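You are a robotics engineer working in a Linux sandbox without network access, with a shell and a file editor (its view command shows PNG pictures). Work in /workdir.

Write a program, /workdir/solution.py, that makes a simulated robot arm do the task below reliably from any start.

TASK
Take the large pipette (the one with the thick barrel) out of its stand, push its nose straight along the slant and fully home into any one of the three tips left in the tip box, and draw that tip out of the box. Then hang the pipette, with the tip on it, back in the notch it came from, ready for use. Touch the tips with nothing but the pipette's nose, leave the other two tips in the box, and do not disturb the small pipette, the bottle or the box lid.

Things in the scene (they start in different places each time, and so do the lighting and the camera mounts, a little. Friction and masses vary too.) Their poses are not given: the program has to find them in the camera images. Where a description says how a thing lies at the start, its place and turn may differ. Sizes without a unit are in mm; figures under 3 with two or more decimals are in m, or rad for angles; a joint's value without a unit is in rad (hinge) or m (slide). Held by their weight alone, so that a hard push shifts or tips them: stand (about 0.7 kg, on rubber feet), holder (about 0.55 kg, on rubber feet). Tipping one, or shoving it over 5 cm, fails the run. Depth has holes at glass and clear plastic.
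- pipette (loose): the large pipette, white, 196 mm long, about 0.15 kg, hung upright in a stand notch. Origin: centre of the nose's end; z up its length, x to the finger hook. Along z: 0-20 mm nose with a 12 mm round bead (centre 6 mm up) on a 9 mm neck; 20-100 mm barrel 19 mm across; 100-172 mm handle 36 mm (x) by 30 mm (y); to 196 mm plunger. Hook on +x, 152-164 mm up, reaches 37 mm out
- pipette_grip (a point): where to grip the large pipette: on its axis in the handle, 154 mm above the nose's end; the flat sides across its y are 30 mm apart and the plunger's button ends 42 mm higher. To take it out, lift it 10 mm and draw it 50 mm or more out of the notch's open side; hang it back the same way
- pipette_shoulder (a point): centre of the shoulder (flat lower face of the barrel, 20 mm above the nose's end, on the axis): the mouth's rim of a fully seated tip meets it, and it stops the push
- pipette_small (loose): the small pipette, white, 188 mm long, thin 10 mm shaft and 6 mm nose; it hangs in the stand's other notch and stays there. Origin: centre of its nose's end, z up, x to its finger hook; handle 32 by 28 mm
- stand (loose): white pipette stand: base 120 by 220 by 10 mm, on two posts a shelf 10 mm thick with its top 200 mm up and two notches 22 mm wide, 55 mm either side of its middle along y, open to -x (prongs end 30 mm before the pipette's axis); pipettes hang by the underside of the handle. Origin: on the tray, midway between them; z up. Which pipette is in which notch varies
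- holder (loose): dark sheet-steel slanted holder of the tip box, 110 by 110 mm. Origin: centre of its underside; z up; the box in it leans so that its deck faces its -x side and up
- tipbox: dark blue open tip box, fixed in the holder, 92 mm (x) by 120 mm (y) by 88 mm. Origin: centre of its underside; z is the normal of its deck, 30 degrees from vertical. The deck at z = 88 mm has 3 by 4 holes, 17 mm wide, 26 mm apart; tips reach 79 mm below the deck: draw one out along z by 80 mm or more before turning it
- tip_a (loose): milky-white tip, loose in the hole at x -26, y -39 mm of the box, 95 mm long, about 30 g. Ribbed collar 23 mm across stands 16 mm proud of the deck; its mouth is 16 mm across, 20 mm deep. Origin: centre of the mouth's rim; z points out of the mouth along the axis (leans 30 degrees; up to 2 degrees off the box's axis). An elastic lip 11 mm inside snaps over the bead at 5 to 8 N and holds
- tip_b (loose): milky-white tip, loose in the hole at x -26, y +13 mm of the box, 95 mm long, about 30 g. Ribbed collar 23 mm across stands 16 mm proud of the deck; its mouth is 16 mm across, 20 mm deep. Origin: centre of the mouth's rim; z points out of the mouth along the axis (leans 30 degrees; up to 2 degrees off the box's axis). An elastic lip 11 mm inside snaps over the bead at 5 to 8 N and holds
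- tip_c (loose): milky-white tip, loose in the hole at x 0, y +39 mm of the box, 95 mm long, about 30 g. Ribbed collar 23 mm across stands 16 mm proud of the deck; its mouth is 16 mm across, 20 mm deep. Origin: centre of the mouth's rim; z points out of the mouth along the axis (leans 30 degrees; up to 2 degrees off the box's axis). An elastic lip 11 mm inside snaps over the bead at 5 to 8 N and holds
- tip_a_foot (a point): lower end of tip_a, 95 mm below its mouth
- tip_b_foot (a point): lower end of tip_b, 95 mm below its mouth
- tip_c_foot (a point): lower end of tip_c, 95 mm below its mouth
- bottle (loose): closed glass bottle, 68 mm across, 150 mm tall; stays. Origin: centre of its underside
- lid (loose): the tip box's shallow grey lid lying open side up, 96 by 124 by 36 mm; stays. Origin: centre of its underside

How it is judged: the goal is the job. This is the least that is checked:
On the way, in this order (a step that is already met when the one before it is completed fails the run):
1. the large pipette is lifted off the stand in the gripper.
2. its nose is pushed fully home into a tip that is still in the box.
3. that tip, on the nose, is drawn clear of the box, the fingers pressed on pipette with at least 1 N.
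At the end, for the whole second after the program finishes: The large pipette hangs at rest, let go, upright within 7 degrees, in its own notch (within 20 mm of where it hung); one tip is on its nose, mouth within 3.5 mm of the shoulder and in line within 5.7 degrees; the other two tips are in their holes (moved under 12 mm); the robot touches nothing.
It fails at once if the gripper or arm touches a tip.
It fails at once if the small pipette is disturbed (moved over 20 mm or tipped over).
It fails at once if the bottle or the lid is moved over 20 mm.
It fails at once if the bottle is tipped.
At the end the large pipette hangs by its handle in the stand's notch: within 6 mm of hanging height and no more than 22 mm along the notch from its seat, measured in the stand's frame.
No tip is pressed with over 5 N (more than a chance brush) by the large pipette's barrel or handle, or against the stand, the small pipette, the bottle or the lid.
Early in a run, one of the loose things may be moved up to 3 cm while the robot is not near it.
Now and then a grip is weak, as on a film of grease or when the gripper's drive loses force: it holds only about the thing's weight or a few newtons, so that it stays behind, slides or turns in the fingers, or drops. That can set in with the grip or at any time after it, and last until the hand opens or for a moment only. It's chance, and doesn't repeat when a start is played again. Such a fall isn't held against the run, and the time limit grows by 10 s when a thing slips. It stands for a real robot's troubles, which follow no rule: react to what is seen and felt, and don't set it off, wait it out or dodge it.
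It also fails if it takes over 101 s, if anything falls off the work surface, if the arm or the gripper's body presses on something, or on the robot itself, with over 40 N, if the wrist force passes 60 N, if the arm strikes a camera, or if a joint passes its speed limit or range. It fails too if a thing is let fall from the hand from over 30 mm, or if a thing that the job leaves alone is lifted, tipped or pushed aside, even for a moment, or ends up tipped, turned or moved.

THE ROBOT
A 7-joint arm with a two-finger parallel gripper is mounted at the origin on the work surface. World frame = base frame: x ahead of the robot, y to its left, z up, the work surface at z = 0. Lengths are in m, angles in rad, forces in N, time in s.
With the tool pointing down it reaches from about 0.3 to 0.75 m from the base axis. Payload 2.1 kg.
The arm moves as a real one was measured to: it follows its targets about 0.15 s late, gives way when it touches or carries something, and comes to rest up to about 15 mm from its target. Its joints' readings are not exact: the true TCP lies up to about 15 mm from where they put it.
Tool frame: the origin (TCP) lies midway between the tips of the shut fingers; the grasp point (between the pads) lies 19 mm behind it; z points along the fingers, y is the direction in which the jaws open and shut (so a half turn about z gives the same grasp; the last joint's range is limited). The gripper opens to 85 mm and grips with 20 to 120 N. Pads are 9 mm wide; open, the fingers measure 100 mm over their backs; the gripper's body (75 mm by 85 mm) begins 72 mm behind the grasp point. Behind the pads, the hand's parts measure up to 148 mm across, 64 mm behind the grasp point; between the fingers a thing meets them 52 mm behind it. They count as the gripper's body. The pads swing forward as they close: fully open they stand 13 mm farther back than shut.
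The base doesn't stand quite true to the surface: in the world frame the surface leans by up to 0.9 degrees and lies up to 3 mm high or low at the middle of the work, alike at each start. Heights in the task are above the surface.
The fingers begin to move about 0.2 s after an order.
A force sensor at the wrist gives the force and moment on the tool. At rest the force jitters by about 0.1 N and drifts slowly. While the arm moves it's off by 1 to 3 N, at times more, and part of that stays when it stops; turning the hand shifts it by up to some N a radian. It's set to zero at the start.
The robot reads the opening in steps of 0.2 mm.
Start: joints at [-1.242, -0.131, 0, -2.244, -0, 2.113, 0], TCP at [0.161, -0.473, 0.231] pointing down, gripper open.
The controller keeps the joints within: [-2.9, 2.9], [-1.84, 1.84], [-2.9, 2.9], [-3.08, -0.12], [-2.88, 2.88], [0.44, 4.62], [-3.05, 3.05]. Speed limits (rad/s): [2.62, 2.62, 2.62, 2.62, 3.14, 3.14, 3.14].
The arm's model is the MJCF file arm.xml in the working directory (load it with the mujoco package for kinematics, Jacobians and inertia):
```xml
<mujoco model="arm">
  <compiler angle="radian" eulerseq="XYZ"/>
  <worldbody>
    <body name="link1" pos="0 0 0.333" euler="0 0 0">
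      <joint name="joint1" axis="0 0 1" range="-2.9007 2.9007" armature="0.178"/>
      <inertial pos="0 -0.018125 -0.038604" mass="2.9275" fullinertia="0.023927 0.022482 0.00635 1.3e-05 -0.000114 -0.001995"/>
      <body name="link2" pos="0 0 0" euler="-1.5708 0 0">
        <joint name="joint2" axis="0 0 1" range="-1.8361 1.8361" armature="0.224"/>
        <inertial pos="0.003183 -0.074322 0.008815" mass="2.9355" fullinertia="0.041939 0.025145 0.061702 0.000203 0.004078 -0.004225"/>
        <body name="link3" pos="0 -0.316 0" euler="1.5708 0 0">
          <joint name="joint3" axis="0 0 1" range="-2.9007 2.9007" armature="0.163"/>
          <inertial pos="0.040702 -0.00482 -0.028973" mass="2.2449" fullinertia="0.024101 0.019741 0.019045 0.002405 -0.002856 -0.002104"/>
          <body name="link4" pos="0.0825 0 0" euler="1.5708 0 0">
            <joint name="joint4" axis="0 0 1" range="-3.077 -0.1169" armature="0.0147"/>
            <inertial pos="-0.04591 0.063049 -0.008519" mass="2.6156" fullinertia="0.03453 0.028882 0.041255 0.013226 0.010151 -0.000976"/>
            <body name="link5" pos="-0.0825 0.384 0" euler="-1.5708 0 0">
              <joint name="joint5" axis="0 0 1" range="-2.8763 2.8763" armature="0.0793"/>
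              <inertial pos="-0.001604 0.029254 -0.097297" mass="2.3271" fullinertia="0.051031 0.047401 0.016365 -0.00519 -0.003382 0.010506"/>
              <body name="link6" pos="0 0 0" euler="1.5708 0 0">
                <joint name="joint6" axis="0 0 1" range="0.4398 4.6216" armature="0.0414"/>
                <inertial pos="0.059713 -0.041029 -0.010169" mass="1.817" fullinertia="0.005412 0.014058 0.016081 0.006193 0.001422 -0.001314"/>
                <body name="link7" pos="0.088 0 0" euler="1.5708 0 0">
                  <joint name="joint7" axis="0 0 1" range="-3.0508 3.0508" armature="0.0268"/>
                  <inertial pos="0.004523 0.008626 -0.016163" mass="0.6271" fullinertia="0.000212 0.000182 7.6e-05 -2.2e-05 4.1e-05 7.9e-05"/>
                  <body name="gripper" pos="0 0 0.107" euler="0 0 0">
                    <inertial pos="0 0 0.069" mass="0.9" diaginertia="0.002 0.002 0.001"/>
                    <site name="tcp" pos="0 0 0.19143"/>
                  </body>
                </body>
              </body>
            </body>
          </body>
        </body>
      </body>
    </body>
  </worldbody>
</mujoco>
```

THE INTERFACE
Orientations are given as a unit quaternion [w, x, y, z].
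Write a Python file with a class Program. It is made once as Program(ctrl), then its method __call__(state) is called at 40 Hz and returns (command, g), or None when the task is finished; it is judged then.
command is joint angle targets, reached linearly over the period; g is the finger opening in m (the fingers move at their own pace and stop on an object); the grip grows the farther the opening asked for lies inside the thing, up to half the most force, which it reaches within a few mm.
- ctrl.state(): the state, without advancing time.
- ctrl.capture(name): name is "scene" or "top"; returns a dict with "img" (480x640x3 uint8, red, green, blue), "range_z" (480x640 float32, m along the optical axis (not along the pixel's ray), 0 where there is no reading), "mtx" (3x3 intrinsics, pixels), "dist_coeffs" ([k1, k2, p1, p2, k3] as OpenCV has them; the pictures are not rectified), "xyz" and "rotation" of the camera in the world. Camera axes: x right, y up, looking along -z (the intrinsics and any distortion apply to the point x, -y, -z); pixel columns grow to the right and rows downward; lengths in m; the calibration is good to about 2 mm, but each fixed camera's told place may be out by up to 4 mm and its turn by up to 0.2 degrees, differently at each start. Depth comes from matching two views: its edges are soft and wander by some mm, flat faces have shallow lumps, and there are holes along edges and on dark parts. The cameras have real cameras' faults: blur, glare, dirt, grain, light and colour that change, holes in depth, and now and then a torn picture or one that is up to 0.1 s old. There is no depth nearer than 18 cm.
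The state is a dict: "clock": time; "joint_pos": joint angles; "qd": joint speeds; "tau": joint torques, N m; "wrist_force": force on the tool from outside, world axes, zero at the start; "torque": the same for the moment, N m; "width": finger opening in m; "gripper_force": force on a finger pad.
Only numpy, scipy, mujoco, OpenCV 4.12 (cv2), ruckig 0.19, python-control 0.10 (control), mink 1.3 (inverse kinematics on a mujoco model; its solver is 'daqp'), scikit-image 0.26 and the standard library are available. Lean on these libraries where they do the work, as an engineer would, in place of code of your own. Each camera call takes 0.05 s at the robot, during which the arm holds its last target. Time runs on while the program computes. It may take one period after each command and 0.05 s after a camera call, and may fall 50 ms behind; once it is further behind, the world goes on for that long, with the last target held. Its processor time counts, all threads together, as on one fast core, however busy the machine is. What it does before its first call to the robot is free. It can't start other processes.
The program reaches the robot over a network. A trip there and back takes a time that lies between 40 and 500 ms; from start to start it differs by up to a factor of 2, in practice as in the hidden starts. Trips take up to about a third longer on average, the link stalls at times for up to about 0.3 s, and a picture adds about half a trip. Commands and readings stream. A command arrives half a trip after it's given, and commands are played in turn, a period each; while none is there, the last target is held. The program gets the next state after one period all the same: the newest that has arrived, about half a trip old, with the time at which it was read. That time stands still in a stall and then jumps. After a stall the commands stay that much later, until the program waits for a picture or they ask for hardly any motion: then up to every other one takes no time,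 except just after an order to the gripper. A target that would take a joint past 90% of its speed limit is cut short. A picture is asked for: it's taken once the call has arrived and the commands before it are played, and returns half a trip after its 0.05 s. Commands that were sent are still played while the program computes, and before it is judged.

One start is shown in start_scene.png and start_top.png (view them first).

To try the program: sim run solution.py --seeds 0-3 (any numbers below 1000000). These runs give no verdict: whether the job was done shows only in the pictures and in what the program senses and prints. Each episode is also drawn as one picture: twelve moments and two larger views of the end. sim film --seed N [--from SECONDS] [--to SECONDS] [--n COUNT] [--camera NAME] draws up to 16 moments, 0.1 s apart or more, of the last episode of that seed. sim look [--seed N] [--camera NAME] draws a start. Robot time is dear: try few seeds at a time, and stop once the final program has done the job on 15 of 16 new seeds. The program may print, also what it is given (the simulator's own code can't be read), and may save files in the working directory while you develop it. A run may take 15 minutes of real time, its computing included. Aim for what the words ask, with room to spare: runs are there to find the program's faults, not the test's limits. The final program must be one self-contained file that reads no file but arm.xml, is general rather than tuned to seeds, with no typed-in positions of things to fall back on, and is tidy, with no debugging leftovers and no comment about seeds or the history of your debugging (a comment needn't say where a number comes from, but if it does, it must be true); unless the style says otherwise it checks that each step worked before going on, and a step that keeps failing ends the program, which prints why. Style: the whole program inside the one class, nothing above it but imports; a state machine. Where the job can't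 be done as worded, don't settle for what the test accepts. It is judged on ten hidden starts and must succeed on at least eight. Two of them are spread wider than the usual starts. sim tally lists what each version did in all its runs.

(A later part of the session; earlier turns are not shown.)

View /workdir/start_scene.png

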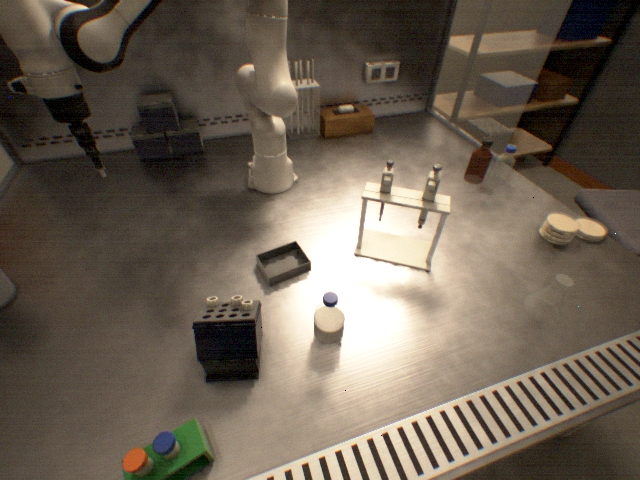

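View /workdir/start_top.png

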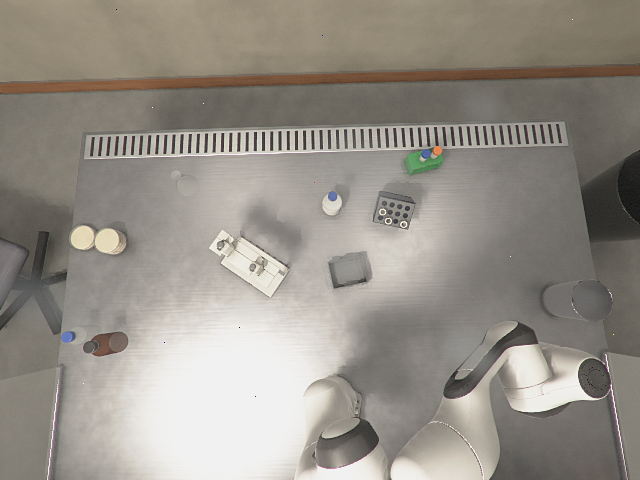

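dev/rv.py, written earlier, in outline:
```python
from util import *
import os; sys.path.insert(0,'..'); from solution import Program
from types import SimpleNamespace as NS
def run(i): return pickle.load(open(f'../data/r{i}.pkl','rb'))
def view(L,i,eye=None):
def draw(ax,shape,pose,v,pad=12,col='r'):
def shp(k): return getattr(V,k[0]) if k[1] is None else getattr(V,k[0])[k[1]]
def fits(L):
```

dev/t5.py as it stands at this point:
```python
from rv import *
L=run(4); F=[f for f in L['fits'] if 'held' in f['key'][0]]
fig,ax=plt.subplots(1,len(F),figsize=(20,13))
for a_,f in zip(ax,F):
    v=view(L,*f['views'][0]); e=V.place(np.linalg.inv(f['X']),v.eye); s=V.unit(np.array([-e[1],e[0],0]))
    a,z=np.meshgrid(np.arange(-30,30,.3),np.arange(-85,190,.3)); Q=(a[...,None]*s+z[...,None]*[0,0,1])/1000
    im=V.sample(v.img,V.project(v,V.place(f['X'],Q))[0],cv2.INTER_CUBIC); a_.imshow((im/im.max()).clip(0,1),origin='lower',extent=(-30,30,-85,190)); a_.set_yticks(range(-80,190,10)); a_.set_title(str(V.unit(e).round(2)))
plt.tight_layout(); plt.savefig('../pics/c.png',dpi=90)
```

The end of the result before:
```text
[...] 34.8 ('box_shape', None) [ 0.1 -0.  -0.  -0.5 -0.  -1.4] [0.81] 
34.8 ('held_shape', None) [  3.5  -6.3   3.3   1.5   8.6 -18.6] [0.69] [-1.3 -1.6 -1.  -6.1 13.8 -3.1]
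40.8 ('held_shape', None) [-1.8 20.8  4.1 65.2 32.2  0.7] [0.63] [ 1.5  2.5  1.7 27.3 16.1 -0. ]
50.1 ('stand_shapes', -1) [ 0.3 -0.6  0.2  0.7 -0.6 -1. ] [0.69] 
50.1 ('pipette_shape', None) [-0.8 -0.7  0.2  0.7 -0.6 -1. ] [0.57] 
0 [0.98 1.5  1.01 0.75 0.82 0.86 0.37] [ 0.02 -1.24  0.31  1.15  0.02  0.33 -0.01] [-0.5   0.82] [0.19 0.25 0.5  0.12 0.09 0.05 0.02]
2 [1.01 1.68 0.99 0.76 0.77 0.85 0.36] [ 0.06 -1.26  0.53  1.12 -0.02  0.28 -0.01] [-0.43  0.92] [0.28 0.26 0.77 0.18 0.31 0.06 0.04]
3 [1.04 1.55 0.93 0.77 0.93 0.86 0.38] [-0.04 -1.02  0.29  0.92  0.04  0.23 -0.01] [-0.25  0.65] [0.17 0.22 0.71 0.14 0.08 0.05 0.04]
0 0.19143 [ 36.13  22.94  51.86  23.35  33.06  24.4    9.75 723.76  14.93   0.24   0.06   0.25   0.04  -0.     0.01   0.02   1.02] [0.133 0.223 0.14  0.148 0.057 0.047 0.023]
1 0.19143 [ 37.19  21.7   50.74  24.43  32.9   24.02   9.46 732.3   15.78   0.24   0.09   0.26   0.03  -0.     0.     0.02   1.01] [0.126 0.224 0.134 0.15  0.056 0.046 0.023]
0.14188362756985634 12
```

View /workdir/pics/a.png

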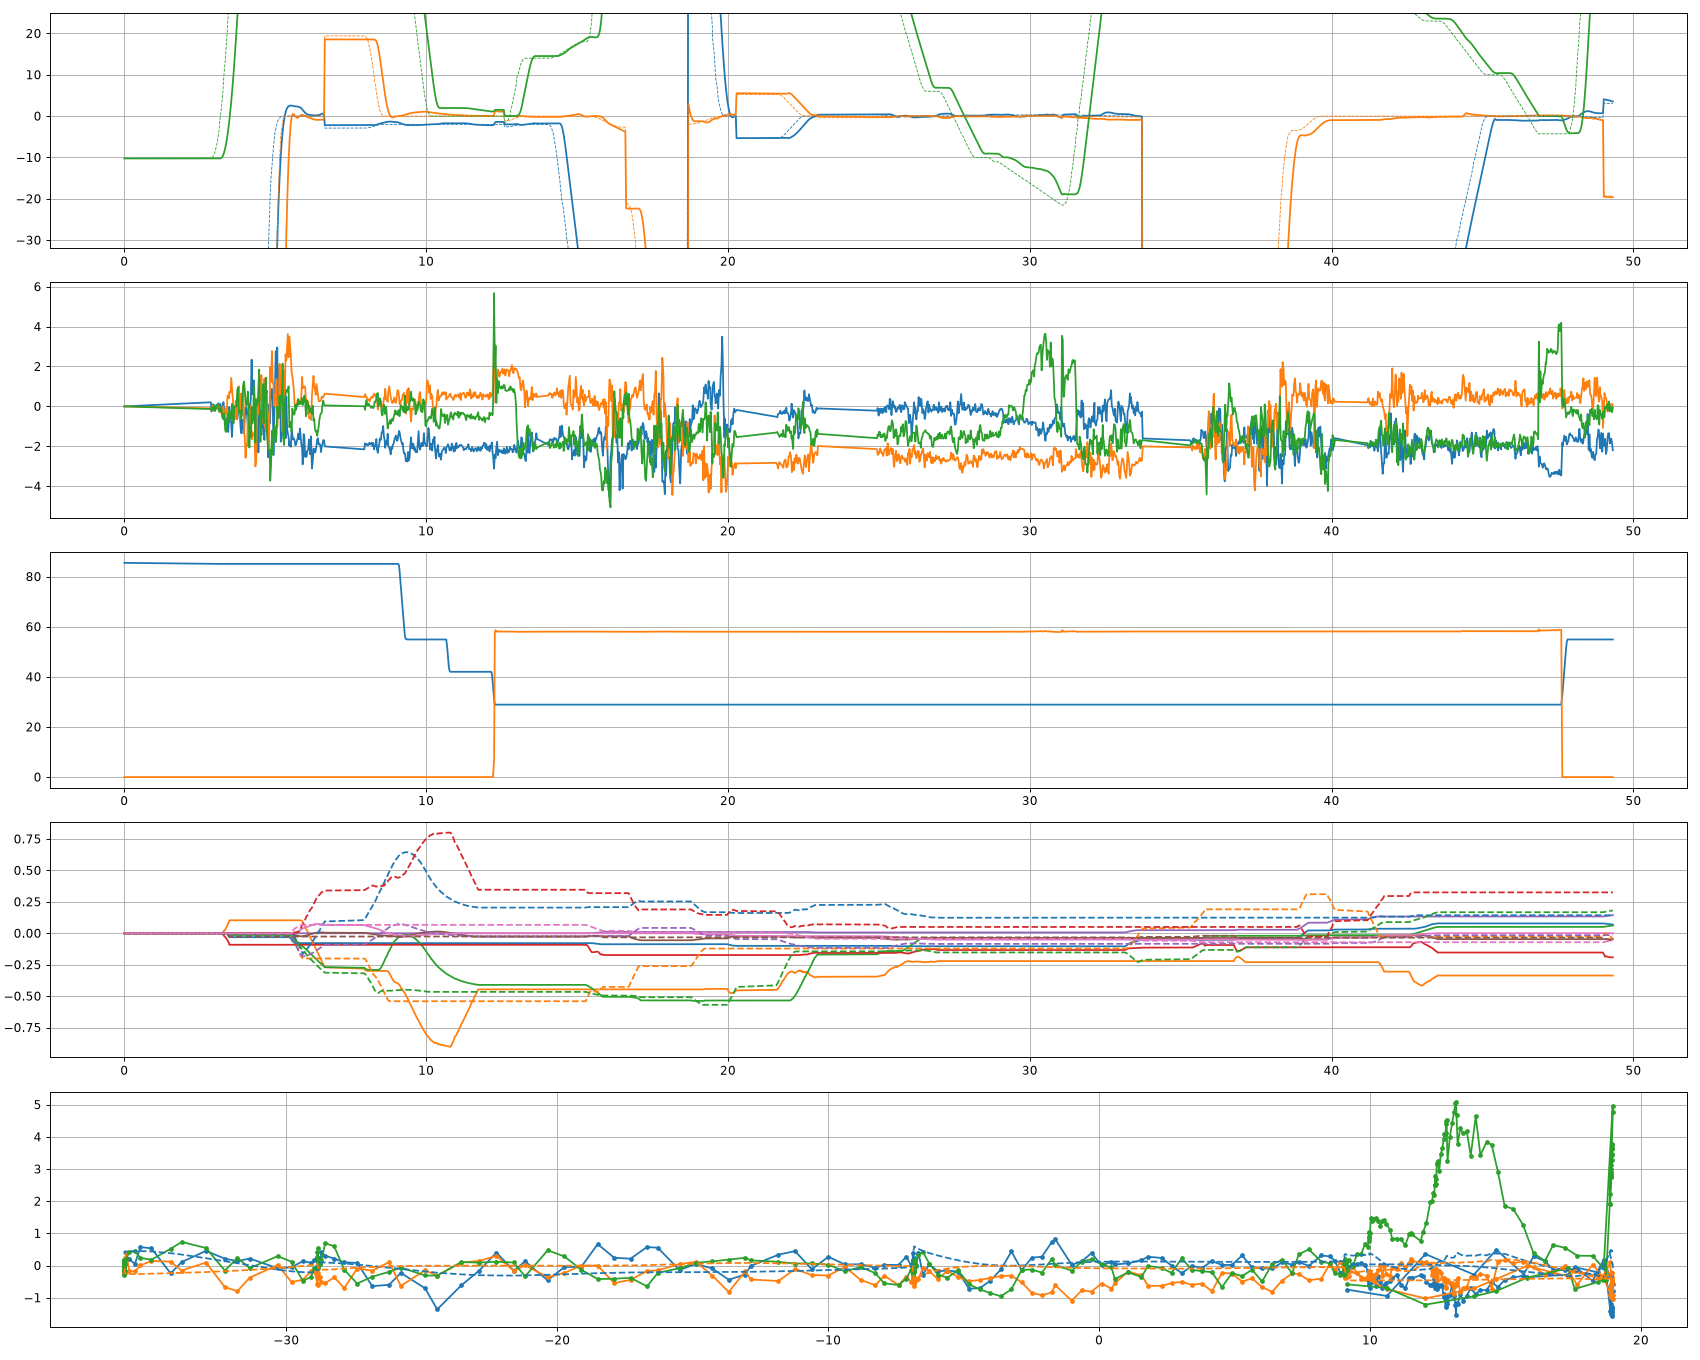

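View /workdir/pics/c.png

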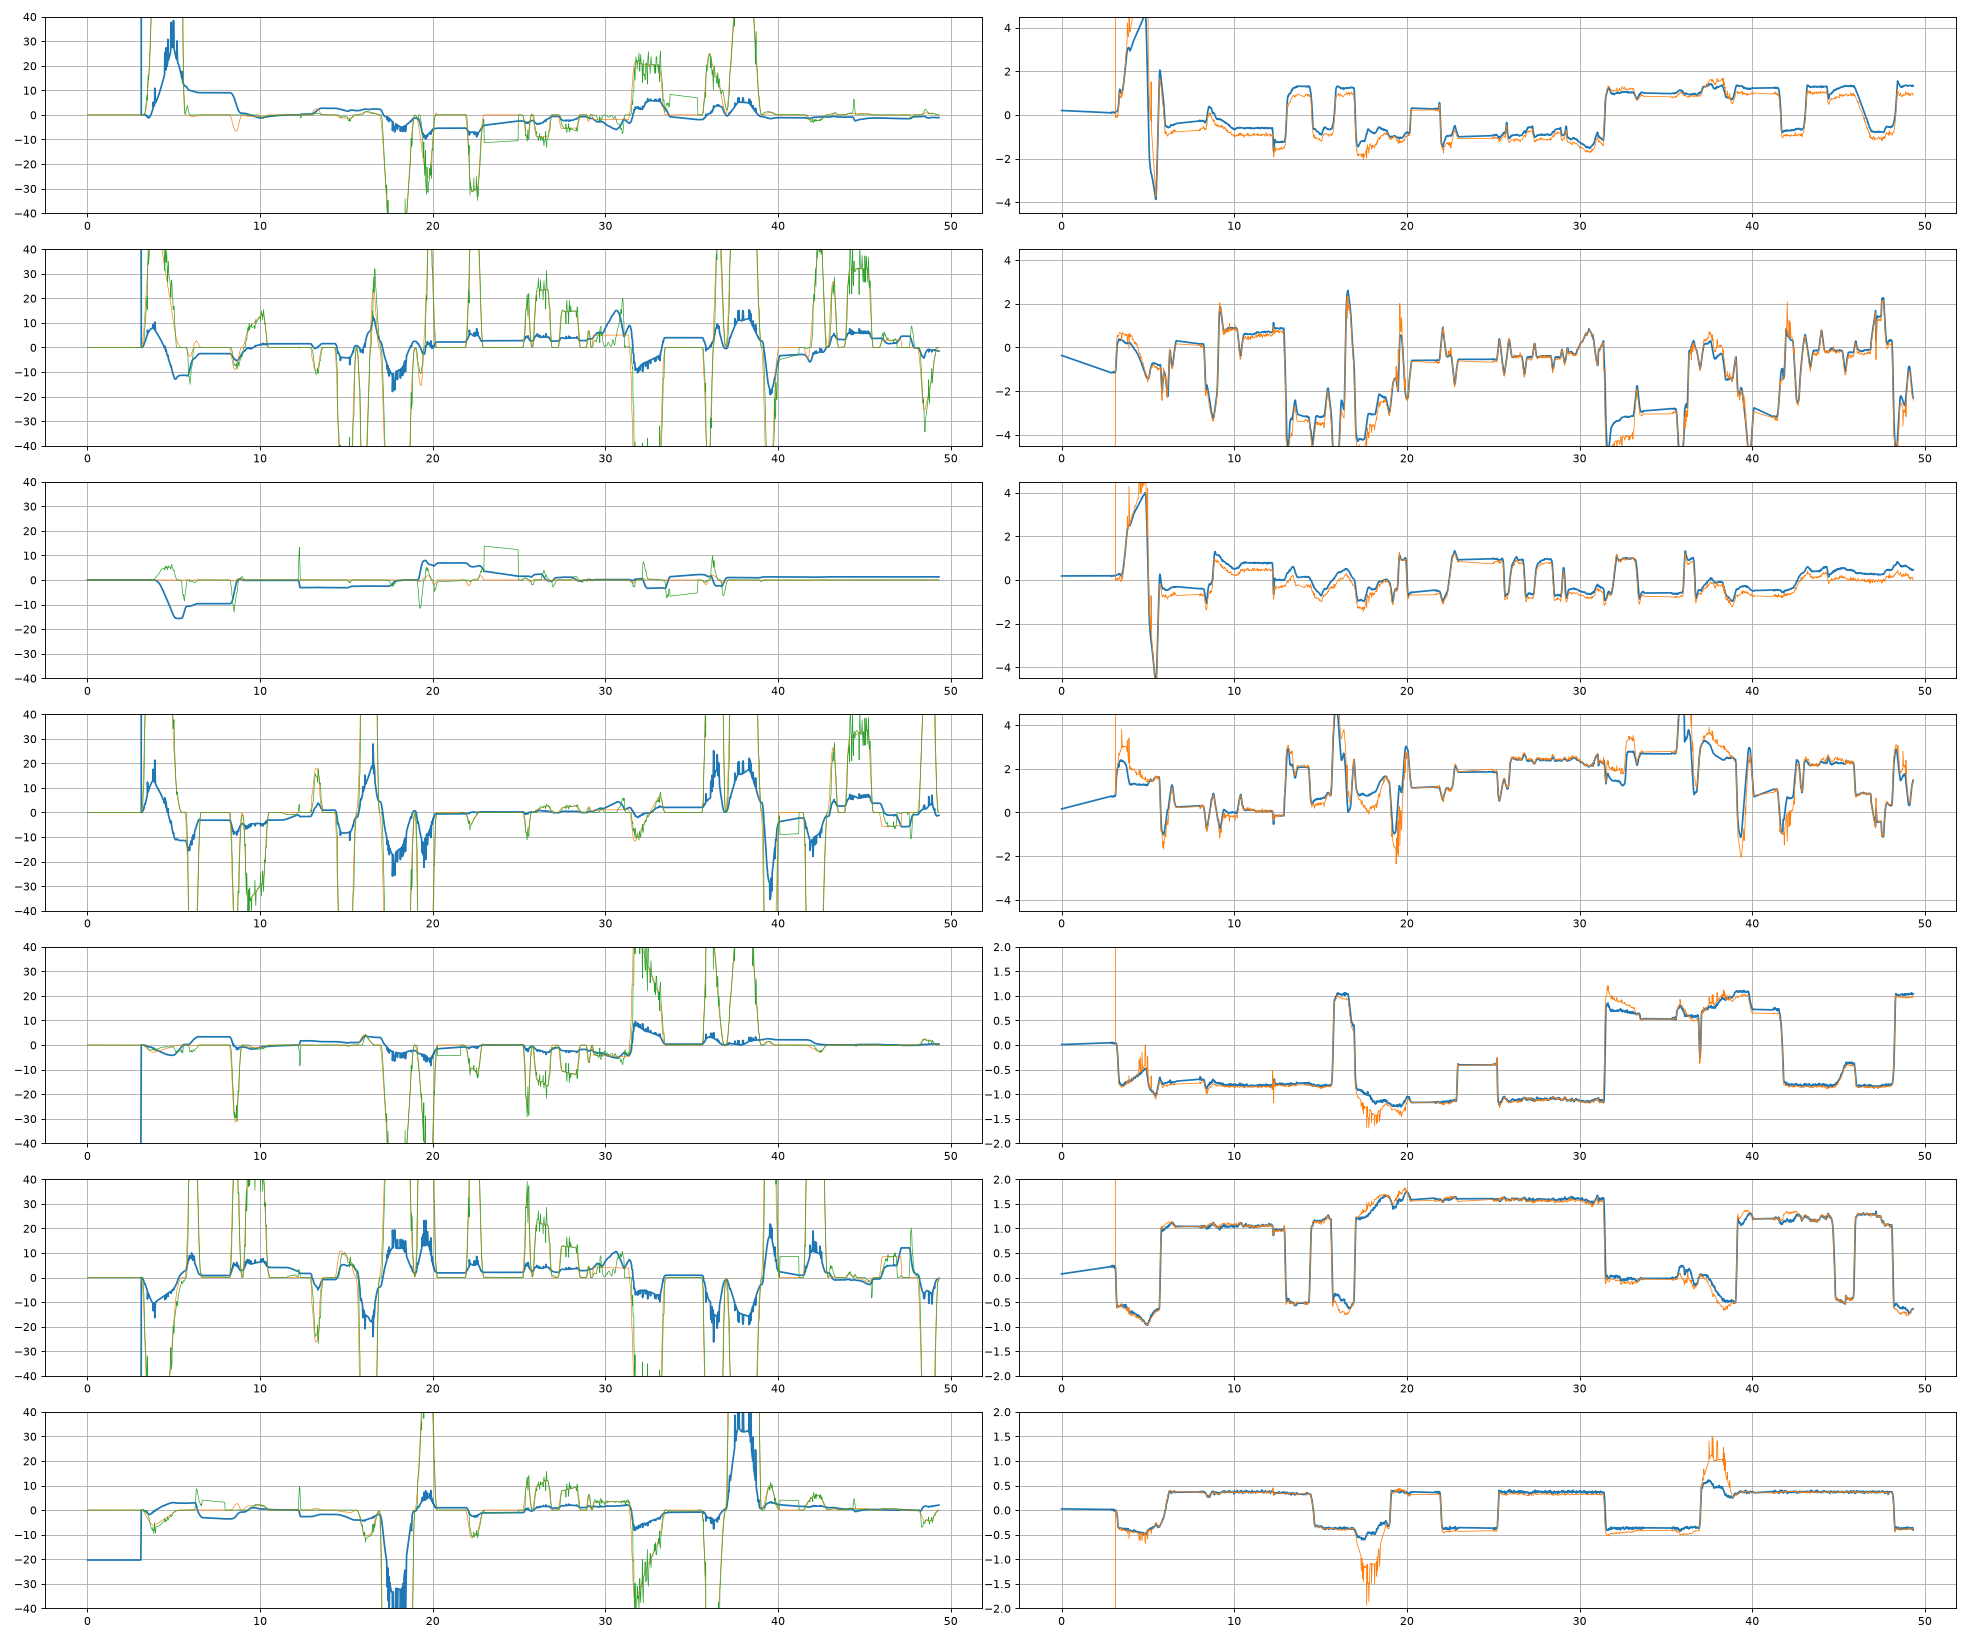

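```bash
cd /workdir/dev; cat > t7.py <<'E'
from rv import *
S=sys.argv[1:]; fig,ax=plt.subplots(len(S),6,figsize=(24,5*len(S)))
for r,s in enumerate(S):
    L=run(s); F=L['fits']; H=[f for f in F if 'held' in f['key'][0]]
    for j,f in enumerate(([f for f in F if 'hand' in f['key'][0]][0],H[1],H[3])):
        v=view(L,*f['views'][0]); sh=shp(f['key']); X=f['X']
        p,n=V.surface(sh,X,v); W=V.place(X,p); uv=V.project(v,W)[0]; a=ax[r,2*j]; a.set_facecolor('k'); a.scatter(*uv.T,c=V.depth_gap(v,W)*1000,vmin=-10,vmax=10,cmap='coolwarm',marker='s',s=10); a.invert_yaxis(); a.set_aspect(1)
        draw(ax[r,2*j+1],sh,X,v,3)
        if j!=1:
            v.name='x'; pr=f['tool']@(V.ideal_grip if j else np.eye(4)); m=V.frame((0,0,-.14 if j else .15)); mi=np.linalg.inv(m); pr=pr@mi; pr[:3,3]=(X@mi)[:3,3]; pr=pr@m
            Y=V.refine(sh,pr,[v],pr,(.003,)*3+(.04,)*3,m); print(s,j,V.offset(pr,X)*1000,V.offset(pr,Y)*1000)
plt.tight_layout(pad=.1); plt.savefig('../pics/c.png',dpi=85)
E
python t7.py 0 1 2 3
```

View /workdir/pics/c.png

```text
0 0 [ -4.62   -2.214  -0.088  14.922 -30.73  -10.56 ] [ 1.157 -1.567  0.441 11.699  6.031 37.963]
0 2 [-4.902  0.522  0.087  3.787 35.016  3.216] [-1.804 -0.05  -0.369 -1.483  9.939 -3.156]
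1 0 [  0.012  -5.549  -0.103  36.998   0.345 -14.316] [  0.627  -0.261   0.161   2.53   -1.329 -18.815]
1 2 [-0.502  8.782  0.277 62.783  3.334  8.051] [  0.431   5.463   0.72   35.327  -2.903 -19.962]
2 0 [ -3.764  -6.057  -0.17   40.435 -25.033  -3.408] [ 1.113 -2.146  0.848 11.229 11.79  -1.57 ]
2 2 [-5.324  9.637  0.434 68.879 38.123 -1.507] [ 1.027  1.628 -0.776  2.901 -3.688 -8.274]
3 0 [ -2.185  -5.491  -0.116  36.63  -14.542  -1.488] [ 2.037 -1.342 -0.502 14.516  8.562 -5.577]
3 2 [-4.51   9.116  0.37  65.184 32.221  0.733] [-1.67   6.557 -0.298 40.734  9.793  3.173]
```

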